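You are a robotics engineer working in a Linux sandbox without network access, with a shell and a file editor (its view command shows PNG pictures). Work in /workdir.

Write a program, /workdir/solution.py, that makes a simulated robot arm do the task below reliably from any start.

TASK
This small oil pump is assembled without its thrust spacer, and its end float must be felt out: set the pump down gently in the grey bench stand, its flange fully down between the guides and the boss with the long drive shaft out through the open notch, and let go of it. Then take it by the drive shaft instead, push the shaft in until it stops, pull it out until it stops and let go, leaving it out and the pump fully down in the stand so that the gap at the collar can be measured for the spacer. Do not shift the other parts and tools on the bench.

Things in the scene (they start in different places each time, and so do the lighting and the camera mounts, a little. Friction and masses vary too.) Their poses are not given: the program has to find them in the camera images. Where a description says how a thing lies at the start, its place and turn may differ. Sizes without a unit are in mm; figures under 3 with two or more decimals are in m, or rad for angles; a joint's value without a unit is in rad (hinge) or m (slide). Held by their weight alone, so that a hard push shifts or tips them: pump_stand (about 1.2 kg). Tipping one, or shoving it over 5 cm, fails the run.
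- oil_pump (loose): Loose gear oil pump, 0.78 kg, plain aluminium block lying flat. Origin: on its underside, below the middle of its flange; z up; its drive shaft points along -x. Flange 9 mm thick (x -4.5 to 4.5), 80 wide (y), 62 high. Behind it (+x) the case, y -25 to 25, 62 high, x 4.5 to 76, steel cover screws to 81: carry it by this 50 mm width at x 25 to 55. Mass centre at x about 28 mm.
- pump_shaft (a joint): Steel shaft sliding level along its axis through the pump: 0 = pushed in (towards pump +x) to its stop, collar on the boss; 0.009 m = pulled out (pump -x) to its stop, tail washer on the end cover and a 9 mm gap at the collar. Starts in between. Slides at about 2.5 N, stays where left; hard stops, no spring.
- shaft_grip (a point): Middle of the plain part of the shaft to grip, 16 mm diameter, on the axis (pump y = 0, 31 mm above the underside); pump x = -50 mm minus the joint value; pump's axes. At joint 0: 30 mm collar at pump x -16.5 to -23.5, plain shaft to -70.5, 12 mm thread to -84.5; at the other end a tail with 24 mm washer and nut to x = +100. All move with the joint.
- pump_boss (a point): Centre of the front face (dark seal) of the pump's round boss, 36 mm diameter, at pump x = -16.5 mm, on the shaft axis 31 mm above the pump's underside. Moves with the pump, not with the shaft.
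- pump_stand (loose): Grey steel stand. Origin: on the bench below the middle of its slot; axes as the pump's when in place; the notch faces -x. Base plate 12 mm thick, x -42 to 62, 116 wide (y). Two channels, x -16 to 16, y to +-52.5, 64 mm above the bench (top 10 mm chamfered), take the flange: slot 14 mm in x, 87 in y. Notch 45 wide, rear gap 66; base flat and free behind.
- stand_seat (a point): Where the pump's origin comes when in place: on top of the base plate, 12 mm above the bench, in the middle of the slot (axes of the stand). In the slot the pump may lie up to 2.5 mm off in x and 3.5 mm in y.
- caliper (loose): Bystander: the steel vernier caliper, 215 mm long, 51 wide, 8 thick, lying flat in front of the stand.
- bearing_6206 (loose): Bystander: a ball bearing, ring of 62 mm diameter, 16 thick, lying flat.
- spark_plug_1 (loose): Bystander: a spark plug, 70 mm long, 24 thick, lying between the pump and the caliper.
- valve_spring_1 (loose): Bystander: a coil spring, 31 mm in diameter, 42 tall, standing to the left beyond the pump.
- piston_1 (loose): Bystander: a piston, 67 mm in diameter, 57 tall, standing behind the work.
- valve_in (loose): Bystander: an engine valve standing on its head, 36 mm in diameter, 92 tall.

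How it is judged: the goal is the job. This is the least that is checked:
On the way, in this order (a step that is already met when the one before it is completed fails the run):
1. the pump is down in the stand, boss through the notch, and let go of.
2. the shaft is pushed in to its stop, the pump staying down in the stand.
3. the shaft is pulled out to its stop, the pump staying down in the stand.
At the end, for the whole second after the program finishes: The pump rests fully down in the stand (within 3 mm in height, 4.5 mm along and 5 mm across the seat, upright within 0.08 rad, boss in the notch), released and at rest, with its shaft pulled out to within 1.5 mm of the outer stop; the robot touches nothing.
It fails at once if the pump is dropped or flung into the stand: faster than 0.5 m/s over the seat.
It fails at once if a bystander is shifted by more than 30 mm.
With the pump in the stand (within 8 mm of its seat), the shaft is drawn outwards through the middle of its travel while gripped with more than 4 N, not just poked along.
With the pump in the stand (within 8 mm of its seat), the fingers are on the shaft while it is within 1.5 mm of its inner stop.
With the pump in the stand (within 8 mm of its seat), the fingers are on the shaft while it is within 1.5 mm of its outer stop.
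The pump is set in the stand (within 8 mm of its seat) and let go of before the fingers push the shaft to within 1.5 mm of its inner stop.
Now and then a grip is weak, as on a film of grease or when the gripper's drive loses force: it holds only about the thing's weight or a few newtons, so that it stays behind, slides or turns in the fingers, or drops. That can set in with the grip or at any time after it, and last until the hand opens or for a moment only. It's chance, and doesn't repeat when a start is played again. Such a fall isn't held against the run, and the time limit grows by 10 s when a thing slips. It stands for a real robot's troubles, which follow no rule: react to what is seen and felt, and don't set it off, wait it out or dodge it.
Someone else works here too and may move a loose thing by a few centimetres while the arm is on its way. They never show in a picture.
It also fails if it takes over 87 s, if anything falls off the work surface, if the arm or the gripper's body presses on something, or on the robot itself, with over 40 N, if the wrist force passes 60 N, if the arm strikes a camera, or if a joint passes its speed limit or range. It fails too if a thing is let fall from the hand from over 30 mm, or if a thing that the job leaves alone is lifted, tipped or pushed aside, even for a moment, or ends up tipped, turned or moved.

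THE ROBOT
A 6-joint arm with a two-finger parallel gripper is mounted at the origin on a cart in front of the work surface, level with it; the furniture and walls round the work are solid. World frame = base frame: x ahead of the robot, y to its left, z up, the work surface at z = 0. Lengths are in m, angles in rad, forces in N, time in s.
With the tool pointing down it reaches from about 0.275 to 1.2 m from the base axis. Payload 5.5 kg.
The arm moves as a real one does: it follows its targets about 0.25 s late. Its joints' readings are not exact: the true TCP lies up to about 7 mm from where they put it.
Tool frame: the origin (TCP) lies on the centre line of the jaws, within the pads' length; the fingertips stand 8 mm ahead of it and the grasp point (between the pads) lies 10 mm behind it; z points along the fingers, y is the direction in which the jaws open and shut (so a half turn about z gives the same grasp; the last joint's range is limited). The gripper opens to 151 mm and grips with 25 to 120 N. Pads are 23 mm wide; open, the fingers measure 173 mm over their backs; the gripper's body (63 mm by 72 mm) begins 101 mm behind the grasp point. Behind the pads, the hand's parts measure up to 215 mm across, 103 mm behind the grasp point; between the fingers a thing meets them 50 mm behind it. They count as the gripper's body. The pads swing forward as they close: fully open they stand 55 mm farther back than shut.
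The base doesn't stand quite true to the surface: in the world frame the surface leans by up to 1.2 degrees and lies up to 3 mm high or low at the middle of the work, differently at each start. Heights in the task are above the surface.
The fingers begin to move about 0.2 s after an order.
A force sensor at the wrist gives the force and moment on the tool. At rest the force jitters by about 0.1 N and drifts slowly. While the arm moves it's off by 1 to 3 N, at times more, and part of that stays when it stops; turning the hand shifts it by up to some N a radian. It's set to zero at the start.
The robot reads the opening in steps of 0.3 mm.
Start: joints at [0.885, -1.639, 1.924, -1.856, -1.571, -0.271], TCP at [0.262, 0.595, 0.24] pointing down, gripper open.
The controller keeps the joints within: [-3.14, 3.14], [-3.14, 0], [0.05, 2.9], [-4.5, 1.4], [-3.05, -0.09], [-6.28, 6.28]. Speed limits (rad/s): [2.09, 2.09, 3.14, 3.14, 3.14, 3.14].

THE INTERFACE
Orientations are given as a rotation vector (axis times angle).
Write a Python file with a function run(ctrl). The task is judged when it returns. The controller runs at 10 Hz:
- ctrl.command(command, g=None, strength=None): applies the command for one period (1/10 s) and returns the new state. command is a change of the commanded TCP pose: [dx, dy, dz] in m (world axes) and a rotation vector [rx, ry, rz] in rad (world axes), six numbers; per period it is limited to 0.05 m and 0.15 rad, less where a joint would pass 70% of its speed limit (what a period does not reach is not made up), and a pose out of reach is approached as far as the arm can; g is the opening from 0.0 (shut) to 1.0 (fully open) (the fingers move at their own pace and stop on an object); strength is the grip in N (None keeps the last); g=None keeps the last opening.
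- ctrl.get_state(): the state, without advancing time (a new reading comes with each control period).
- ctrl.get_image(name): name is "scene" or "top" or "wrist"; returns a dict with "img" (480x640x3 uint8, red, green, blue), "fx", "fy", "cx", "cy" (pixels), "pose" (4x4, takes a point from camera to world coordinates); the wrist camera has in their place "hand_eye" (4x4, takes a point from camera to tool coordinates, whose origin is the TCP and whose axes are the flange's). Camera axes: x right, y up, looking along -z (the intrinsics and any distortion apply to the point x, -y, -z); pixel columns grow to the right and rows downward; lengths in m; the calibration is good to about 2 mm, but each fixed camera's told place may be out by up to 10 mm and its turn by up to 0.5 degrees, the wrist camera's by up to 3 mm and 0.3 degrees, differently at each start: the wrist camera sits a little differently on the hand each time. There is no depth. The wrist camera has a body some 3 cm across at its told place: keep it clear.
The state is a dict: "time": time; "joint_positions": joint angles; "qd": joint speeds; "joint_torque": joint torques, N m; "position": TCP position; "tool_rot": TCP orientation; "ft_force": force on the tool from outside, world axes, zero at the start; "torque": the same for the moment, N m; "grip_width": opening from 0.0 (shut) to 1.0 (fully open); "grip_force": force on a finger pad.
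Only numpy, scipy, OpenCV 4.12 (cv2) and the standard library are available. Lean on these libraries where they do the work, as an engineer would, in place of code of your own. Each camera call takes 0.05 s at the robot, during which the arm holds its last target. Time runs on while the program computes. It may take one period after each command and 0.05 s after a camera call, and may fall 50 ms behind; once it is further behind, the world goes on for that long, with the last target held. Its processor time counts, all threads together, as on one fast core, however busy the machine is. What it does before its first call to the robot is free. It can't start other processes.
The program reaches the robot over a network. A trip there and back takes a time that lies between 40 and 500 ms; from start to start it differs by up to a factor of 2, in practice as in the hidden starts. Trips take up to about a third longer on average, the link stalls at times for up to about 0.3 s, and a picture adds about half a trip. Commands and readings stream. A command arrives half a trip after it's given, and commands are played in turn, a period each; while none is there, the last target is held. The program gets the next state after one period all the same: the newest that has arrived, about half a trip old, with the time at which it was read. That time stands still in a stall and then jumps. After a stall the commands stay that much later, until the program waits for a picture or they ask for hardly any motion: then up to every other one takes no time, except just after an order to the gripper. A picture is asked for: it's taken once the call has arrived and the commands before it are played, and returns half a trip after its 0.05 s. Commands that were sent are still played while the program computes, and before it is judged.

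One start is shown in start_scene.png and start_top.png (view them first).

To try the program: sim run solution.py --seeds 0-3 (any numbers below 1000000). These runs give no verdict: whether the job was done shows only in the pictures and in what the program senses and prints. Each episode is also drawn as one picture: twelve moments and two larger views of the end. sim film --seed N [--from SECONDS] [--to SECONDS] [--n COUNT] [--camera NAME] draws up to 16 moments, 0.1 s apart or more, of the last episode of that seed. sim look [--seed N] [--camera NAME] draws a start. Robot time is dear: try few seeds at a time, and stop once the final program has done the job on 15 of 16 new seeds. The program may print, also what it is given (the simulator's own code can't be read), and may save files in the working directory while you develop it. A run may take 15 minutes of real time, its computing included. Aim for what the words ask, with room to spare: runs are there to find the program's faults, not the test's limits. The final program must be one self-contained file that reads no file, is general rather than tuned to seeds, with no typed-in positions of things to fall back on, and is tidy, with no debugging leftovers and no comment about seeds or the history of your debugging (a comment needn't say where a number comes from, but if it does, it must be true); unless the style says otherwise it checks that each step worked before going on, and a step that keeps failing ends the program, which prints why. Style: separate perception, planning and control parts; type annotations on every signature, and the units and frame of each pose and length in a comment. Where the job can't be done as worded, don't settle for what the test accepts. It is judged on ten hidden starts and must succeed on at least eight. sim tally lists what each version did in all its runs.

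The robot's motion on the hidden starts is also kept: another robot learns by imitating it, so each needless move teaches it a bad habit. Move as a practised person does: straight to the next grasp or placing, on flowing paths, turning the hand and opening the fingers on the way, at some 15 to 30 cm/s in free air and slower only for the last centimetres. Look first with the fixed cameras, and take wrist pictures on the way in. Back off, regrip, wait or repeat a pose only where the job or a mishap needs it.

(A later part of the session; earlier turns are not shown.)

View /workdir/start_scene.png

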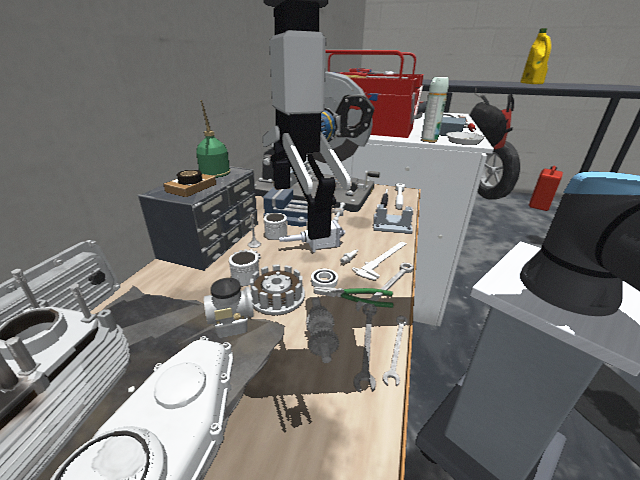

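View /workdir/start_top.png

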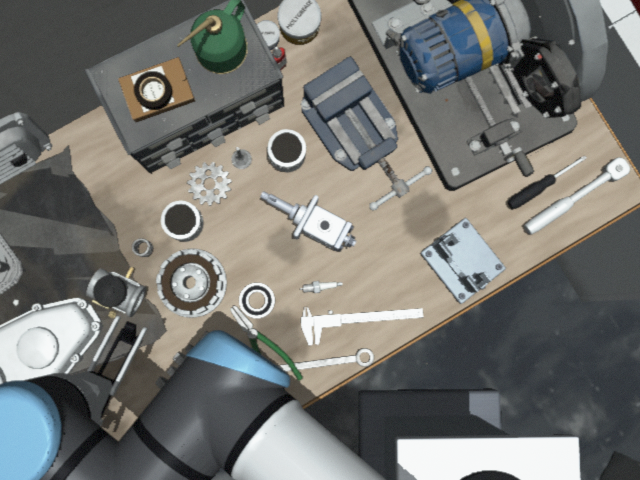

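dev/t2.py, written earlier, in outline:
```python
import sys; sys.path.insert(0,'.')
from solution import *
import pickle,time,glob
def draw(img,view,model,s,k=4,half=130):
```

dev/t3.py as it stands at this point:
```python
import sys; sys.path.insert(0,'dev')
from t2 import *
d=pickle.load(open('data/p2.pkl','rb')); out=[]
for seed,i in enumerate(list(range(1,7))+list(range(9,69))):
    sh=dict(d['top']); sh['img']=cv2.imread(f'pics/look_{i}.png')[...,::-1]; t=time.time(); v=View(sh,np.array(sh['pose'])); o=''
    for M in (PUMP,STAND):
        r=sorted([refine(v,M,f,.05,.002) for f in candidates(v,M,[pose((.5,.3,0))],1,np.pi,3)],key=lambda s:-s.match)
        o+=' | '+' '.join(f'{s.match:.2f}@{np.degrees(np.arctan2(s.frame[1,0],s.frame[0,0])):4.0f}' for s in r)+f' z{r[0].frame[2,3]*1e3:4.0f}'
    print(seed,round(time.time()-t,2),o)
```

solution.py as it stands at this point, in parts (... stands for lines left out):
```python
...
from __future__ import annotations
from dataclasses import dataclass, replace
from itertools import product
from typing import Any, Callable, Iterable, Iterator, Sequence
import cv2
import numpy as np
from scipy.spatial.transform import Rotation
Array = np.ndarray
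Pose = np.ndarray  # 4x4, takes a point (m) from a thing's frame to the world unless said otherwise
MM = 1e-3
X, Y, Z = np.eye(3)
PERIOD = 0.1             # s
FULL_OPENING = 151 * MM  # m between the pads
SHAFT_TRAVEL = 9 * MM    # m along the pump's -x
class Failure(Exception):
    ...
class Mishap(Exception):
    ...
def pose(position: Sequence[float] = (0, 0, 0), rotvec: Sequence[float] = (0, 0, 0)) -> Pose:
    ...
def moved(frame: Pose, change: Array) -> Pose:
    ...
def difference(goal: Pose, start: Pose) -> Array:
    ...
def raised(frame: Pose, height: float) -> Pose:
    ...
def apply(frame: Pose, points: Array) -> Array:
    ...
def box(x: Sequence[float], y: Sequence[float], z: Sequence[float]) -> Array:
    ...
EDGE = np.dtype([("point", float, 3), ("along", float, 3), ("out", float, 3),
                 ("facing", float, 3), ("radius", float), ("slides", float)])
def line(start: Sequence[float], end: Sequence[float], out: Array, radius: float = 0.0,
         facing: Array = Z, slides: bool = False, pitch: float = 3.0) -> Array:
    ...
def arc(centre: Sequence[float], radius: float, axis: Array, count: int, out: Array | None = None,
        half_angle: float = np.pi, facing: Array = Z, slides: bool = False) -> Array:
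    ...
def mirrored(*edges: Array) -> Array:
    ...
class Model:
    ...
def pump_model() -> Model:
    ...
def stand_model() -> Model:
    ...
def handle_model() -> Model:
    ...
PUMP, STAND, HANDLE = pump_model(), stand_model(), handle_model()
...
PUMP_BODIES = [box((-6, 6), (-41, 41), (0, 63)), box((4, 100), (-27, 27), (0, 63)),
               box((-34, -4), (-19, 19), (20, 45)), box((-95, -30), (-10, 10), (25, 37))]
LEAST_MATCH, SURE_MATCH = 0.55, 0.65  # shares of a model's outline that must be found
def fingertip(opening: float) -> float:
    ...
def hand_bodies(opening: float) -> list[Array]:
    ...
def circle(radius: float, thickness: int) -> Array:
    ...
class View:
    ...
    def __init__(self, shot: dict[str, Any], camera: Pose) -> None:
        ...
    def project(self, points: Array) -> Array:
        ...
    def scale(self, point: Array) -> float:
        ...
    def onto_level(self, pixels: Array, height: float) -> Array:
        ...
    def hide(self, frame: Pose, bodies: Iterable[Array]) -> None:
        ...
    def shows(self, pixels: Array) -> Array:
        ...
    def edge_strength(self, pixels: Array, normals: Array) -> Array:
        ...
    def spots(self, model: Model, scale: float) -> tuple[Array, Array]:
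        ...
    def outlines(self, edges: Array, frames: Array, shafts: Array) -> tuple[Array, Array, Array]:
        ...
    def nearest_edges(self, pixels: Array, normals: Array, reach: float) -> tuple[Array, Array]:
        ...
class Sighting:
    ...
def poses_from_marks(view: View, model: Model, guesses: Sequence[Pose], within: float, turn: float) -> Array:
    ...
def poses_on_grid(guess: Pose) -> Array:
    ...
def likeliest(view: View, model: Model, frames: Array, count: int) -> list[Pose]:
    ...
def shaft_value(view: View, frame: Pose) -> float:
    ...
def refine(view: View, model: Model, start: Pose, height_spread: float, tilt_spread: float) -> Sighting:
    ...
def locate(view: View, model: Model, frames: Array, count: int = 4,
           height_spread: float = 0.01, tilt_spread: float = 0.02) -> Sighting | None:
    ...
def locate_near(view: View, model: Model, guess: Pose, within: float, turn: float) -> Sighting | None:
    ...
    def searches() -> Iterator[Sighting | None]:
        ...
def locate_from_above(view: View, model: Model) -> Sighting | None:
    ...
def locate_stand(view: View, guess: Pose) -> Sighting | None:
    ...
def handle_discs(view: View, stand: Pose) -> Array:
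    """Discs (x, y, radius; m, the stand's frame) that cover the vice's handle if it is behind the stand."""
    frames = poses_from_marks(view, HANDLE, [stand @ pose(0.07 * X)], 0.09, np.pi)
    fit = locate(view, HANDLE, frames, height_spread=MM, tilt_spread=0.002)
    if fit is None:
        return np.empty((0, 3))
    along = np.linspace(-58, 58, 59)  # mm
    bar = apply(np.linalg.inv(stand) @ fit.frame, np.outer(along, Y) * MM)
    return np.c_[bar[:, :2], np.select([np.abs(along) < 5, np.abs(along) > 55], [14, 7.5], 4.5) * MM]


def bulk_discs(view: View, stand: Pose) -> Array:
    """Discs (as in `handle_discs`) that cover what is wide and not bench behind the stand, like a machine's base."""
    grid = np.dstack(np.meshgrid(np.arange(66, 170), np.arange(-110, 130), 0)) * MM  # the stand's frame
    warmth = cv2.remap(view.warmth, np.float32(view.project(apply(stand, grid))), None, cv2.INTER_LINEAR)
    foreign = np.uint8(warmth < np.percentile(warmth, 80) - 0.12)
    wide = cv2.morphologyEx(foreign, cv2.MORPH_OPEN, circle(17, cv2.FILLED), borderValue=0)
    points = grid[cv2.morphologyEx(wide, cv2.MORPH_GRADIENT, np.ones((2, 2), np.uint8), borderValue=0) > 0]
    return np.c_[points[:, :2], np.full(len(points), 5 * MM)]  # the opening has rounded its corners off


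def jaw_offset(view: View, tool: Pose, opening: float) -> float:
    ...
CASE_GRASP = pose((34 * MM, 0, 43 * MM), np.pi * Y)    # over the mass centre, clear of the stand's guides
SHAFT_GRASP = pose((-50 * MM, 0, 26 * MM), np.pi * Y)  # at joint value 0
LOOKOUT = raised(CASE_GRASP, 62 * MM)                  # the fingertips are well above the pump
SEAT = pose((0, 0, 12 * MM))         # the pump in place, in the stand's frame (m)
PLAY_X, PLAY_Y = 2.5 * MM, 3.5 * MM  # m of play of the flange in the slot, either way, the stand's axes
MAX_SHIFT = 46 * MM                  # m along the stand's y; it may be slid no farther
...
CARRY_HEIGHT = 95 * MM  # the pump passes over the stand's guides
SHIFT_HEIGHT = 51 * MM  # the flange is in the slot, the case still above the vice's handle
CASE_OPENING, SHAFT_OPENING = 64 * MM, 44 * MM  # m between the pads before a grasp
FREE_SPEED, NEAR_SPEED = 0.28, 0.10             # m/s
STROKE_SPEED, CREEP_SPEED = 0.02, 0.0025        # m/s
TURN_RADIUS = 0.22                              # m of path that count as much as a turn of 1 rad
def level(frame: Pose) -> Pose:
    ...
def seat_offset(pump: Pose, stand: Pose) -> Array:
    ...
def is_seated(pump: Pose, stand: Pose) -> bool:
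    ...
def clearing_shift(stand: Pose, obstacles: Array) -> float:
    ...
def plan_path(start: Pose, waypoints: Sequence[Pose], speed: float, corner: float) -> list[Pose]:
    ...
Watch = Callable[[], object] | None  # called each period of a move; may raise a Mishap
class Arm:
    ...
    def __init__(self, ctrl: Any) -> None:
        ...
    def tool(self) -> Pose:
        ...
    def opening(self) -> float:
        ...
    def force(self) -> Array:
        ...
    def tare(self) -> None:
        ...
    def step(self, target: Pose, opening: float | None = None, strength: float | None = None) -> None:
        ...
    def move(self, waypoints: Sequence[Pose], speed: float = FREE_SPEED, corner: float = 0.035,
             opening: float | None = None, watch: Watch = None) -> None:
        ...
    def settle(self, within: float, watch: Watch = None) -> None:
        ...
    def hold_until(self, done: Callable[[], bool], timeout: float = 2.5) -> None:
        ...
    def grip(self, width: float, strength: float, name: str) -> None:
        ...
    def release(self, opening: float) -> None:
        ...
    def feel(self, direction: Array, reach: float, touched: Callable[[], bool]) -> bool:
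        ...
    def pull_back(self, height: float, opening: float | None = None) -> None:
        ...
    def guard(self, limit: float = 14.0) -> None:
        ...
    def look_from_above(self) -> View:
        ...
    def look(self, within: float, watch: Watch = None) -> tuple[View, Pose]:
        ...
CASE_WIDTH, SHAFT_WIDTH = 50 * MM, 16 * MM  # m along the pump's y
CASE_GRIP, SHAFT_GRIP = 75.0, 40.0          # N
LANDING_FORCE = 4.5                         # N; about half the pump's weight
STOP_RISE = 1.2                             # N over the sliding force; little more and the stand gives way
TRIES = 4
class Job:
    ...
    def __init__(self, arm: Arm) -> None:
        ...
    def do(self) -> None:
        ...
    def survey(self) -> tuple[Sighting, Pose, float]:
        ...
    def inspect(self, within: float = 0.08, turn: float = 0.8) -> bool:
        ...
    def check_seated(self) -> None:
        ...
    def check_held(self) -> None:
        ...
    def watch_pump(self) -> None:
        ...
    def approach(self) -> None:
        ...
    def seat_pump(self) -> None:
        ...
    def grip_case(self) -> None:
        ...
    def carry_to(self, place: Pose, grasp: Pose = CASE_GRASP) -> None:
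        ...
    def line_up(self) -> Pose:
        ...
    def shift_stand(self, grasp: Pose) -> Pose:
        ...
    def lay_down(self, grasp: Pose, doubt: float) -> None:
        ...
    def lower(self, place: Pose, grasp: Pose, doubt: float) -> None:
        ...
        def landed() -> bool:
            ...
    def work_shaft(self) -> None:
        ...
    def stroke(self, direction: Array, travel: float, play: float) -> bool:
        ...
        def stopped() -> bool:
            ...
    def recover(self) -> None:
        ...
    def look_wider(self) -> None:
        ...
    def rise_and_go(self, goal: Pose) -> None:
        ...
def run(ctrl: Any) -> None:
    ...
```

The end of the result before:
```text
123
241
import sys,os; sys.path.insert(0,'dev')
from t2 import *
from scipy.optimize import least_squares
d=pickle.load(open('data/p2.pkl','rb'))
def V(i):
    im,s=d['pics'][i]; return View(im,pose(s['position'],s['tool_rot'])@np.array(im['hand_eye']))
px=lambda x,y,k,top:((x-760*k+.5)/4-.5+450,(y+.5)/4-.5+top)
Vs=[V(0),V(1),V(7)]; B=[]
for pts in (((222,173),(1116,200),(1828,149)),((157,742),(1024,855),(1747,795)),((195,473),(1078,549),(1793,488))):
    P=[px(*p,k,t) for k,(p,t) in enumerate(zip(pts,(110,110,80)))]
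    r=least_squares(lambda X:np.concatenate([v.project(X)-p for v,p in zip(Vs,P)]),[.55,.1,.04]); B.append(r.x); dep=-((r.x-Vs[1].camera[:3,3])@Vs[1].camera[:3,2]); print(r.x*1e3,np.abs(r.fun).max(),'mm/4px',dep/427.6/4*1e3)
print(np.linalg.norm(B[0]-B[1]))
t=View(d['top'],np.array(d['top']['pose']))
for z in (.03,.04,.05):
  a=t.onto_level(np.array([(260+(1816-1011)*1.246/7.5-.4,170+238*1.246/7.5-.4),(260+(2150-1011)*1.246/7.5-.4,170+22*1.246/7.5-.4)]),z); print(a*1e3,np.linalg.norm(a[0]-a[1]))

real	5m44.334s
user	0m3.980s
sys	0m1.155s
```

```bash
cd /workdir && cat > dev/t10.py <<'E'
import sys,os; sys.path.insert(0,'dev')
from t2 import *
d=pickle.load(open('data/p2.pkl','rb')); R={}
for f in sorted(glob.glob('tops/*.png'),key=lambda f:int(f[5:-4])):
    sh=dict(d['top']); sh['img']=cv2.imread(f)[...,::-1]; v=View(sh,np.array(sh['pose']))
    s=locate_from_above(v,STAND); p=locate_from_above(v,PUMP)
    if s is None or p is None: print('missed',f,s is None,p is None); continue
    R[int(f[5:-4])]=(s.frame,s.match,p.frame,p.match)
pickle.dump(R,open('data/tops.pkl','wb'))
print(len(R),np.percentile([r[1] for r in R.values()],[0,1,5,50]),np.percentile([r[3] for r in R.values()],[0,1,5,50]))
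E
python3 dev/t10.py
cat > dev/t11.py <<'E'
import sys,os; sys.path.insert(0,'dev')
from t2 import *
d=pickle.load(open('data/p2.pkl','rb')); R=pickle.load(open('data/tops.pkl','rb')); out=[]
P=lambda x,y:(int(x-20),int(100-y))
for seed,(s,*_) in R.items():
    sh=dict(d['top']); sh['img']=cv2.imread(f'tops/{seed}.png')[...,::-1]; v=View(sh,np.array(sh['pose']))
    g=np.dstack(np.meshgrid(np.arange(20,150),np.arange(100,-60,-1),0))*MM
    a=cv2.remap(np.ascontiguousarray(sh['img'][...,::-1]),np.float32(v.project(apply(s,g))),None,cv2.INTER_LINEAR)
    D=np.r_[handle_discs(v,s),bulk_discs(v,s)]
    for x,y,r in D*1e3: cv2.circle(a,P(x,y),0,(0,0,255),-1)
    try: c='%.0f'%(clearing_shift(s,D)*1e3)
    except Failure: c='X'
    cv2.rectangle(a,P(4,25),P(82,-25),(0,255,0)); cv2.rectangle(a,P(81,12),P(101,-12),(0,255,0))
    cv2.putText(a,str(seed),(2,155),0,.45,(255,0,0),1)
    if float(c.replace('X','1')): cv2.putText(a,c,(70,155),0,.6,(0,0,255),2); print((seed,c),end=' ')
    out.append(a)
while len(out)%14: out.append(out[0]*0)
rows=[np.hstack(out[i:i+14]) for i in range(0,len(out),14)]
cv2.imwrite('m.png',np.vstack(rows[:9])); cv2.imwrite('m2.png',np.vstack(rows[9:]))
E
python3 dev/t11.py
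```

View /workdir/m.png

View /workdir/m2.png

```text
241 [0.6547619  0.67063492 0.69047619 0.8015873 ] [0.74       0.75299539 0.79723502 0.88018433]
(9, '-11') (13, '-37') (14, '-14') (75, '-27') (76, '-29') (350, '-9') (374, '-11')
```

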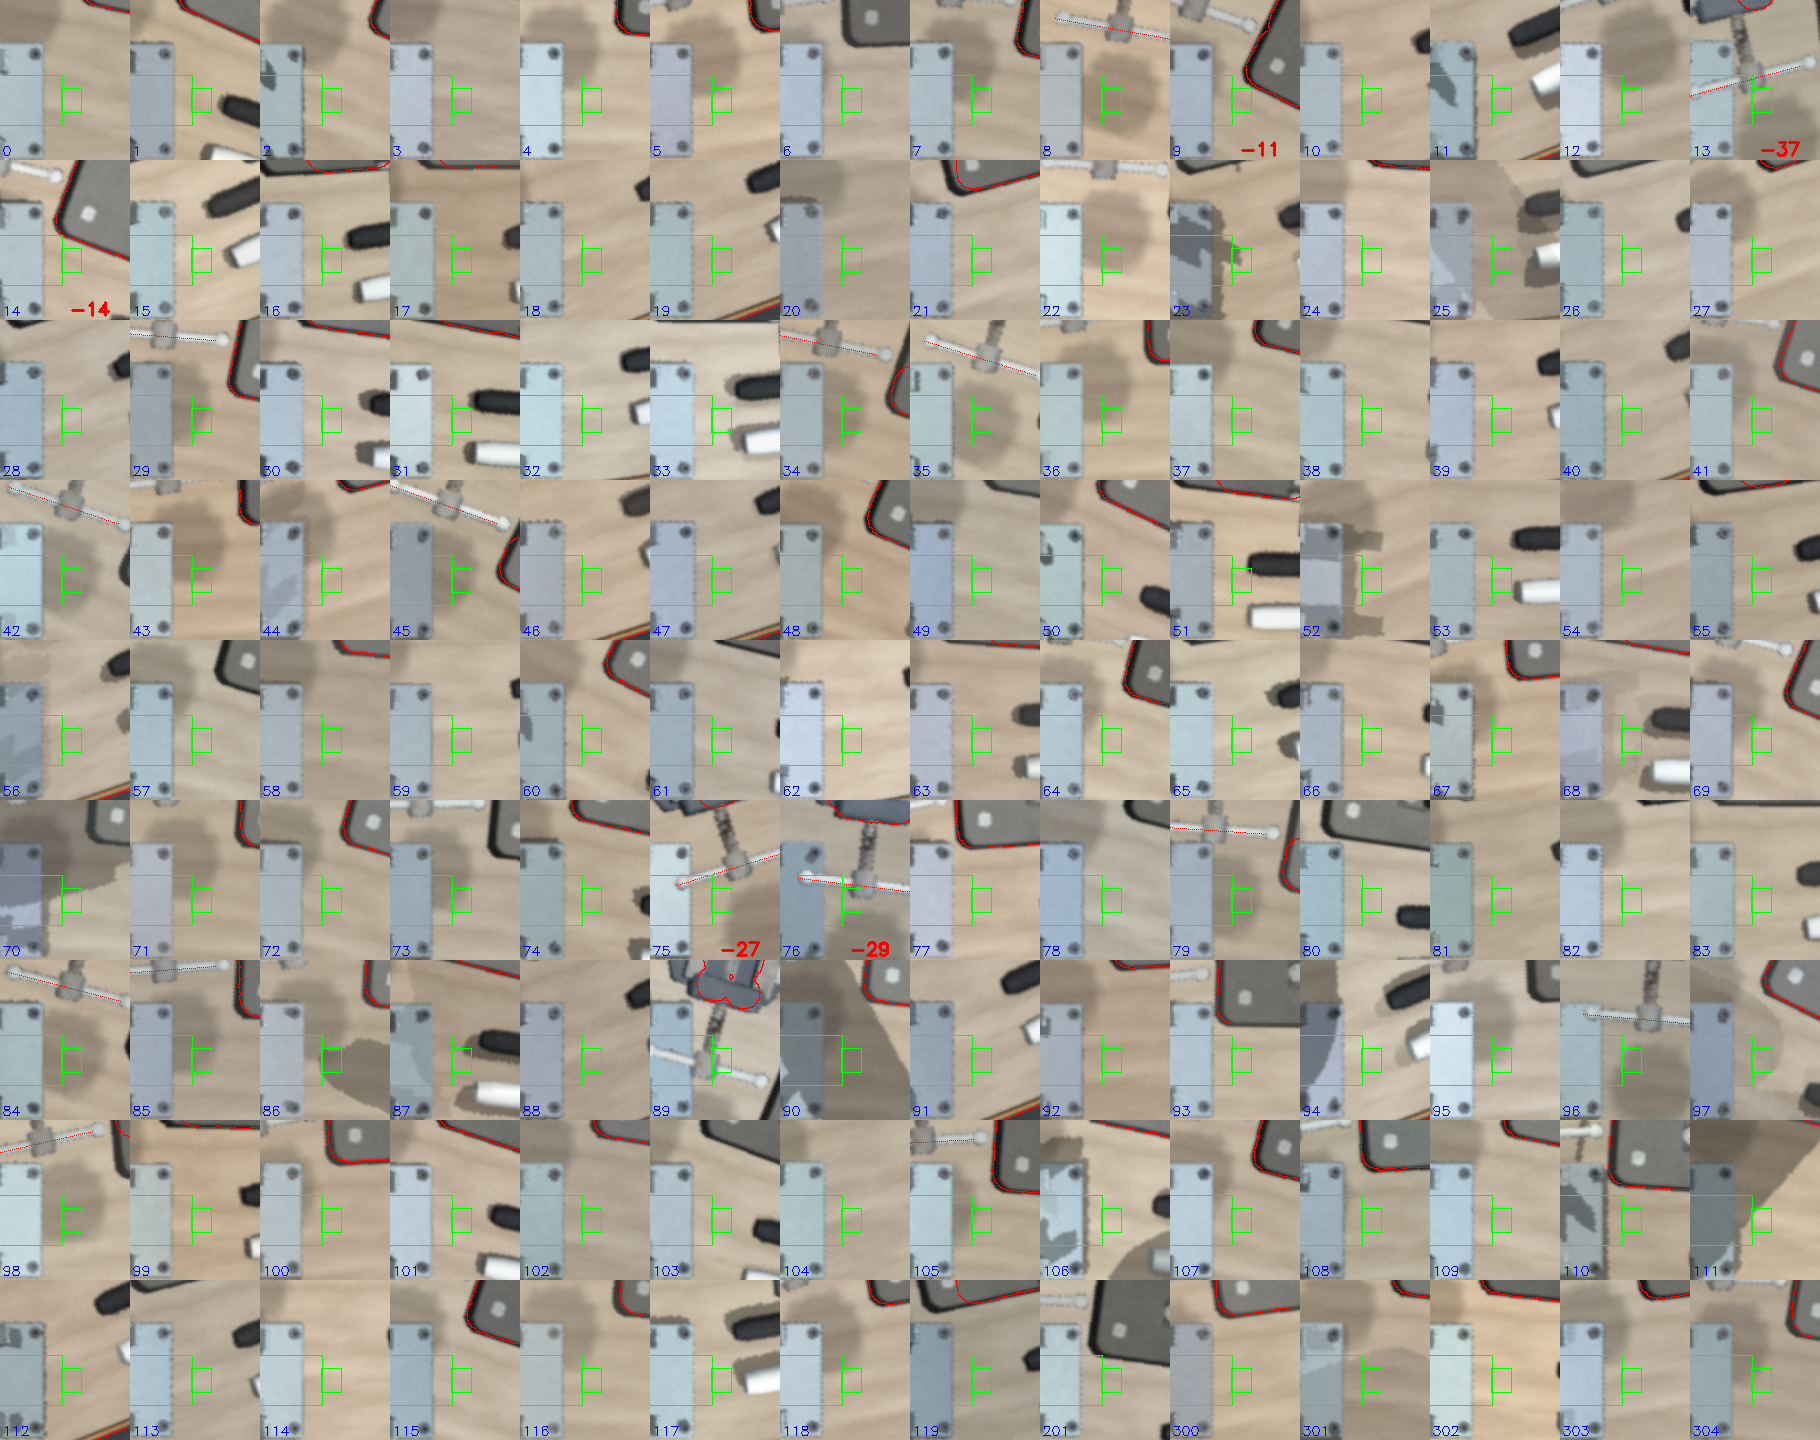

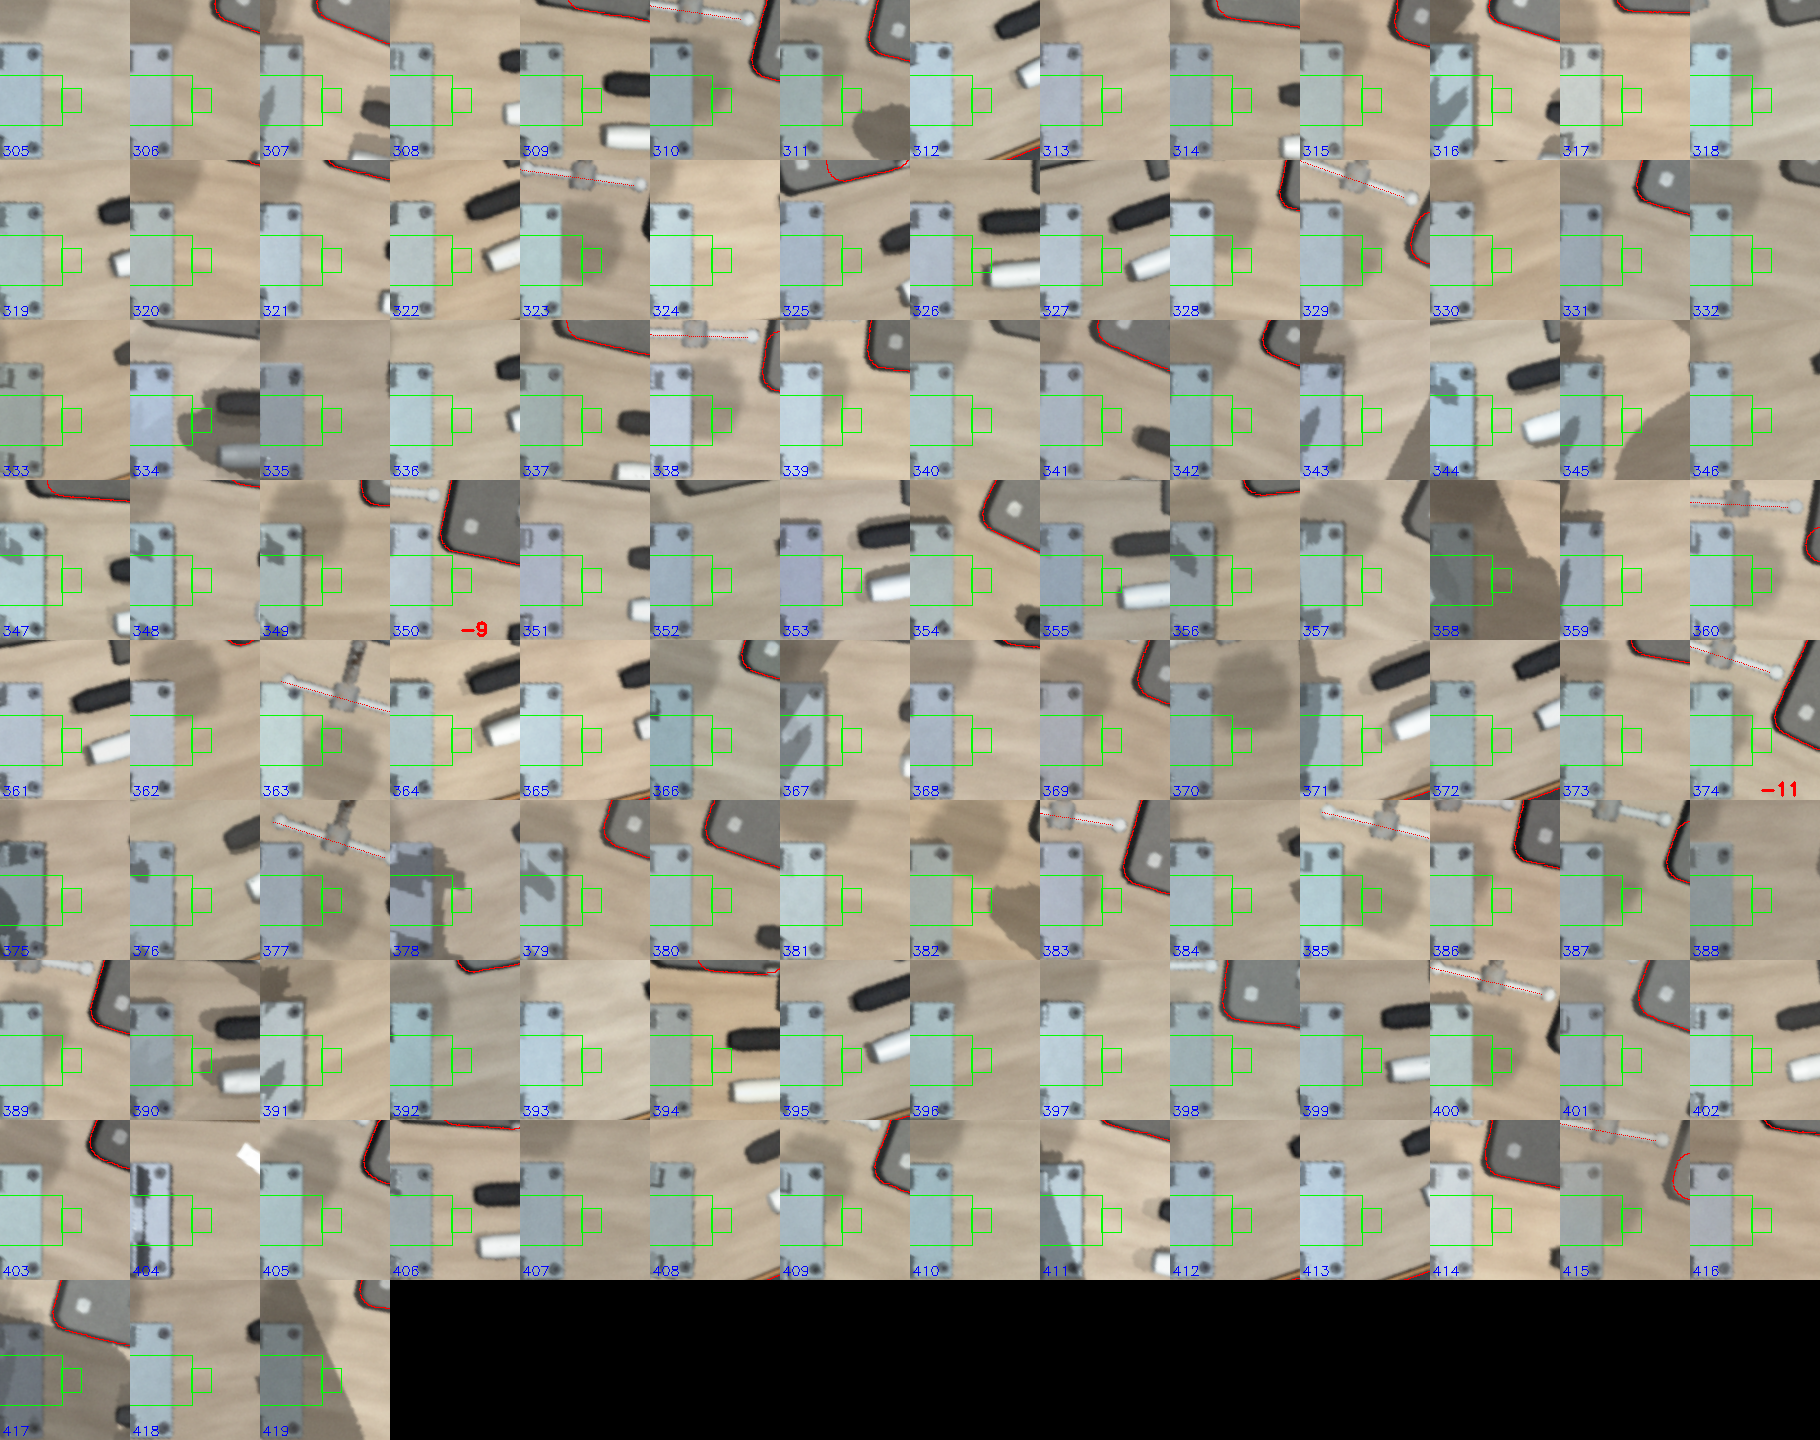

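```bash
cd /workdir && cat > dev/t12.py <<'E'
import sys,os; sys.path.insert(0,'dev')
from t2 import *
d=pickle.load(open('data/p2.pkl','rb')); R=pickle.load(open('data/tops.pkl','rb')); out=[]
img=np.full((800,1000,3),255,np.uint8)
for seed,(s,*_) in R.items():
    sh=dict(d['top']); sh['img']=cv2.imread(f'tops/{seed}.png')[...,::-1]; v=View(sh,np.array(sh['pose']))
    grid = np.dstack(np.meshgrid(np.arange(66, 170), np.arange(-110, 130), 0)) * MM
    px=np.float32(v.project(apply(s, grid))); w=cv2.remap(v.warmth,px,None,1); l=cv2.remap(v.light,px,None,1)
    W,L=np.percentile(w,80),np.percentile(l,80)
    wb,lb=cv2.blur(w,(7,7)),cv2.blur(l,(7,7)); flat=(cv2.dilate(l,np.ones((13,13)))-cv2.erode(l,np.ones((13,13))))<.12
    for a,b in zip(wb[::8,::8][flat[::8,::8]],lb[::8,::8][flat[::8,::8]]):
        cv2.circle(img,(int(750+(a-W)*2000),int(150-(b-L)*500)),1,(0,0,0) if seed!=201 else (0,0,255),-1)
for t in np.arange(-.3,.11,.05): x=int(750+t*2000); cv2.line(img,(x,0),(x,800),(255,150,0)); cv2.putText(img,'%.2f'%t,(x,790),0,.5,(255,0,0))
for t in np.arange(-1.2,.3,.2): y=int(150-t*500); cv2.line(img,(0,y),(1000,y),(255,150,0)); cv2.putText(img,'%.1f'%t,(0,y),0,.5,(255,0,0))
cv2.imwrite('m.png',img)
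sh['img']=cv2.imread('tops/89.png')[...,::-1]; v=View(sh,np.array(sh['pose'])); s=R[89][0]
fr=poses_from_marks(v, HANDLE, [s @ pose(0.07 * X)], 0.09, np.pi)
for f in likeliest(v,HANDLE,fr,10): r=refine(v,HANDLE,f,MM,.002); print(show(replace(r,frame=np.linalg.inv(s)@r.frame)))
E
python3 dev/t12.py
```

View /workdir/m.png

```text
[60.1 68.6  0. ] yaw 168.33 n [-0.03  0.  ] j 4.50 m 0.43
[140.9 -11.1   0. ] yaw 164.82 n [-0.03  0.  ] j 4.50 m 0.33
[62.4 52.   0. ] yaw -88.64 n [-0.01 -0.01] j 4.50 m 0.38
[71.  -1.4  0. ] yaw -112.19 n [-0.02 -0.01] j 4.50 m 0.43
[70.7 -6.7 -0. ] yaw -104.41 n [-0.02 -0.01] j 4.50 m 0.57
[52.7 70.6  0. ] yaw 178.24 n [-0.03  0.  ] j 4.50 m 0.38
[67.2 40.5  0. ] yaw -153.22 n [-0.03 -0.01] j 4.50 m 0.42
[95.5 32.1  0. ] yaw -51.18 n [-0.01 -0.01] j 4.50 m 0.29
[43.3 52.5 -0. ] yaw -86.21 n [-0.01 -0.01] j 4.50 m 0.35
[52.  20.9 -0. ] yaw 177.33 n [-0.03  0.  ] j 4.50 m 0.39
```

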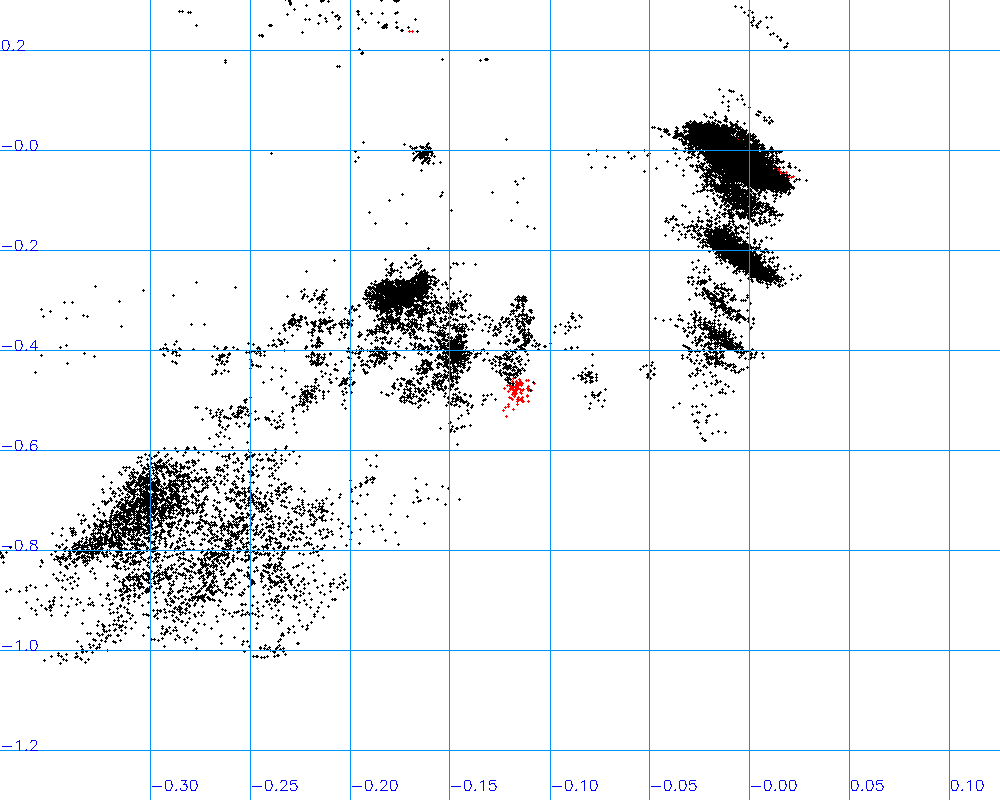

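```bash
cd /workdir && sed -i 's/np.percentile(warmth, 80) - 0.12)/np.percentile(warmth, 80) - 0.06)/; s/fit = locate(view, HANDLE, frames, height_spread=MM/fit = locate(view, HANDLE, frames, count=8, height_spread=MM/' solution.py && python3 dev/t11.py; echo; grep -rhoE "[a-z_0-9]+ was moved" /tmp/bash_jobs.*/*/stdout *.txt 2>/dev/null | sort | uniq -c
```

View /workdir/m.png

View /workdir/m2.png

```text
(9, '-13') (13, '-37') (14, '-15') (75, '-27') (76, '-29') (89, 'X') (110, '-5') (201, '-15') (350, '-11') (374, '-13') 
     14 oil_pump was moved
```

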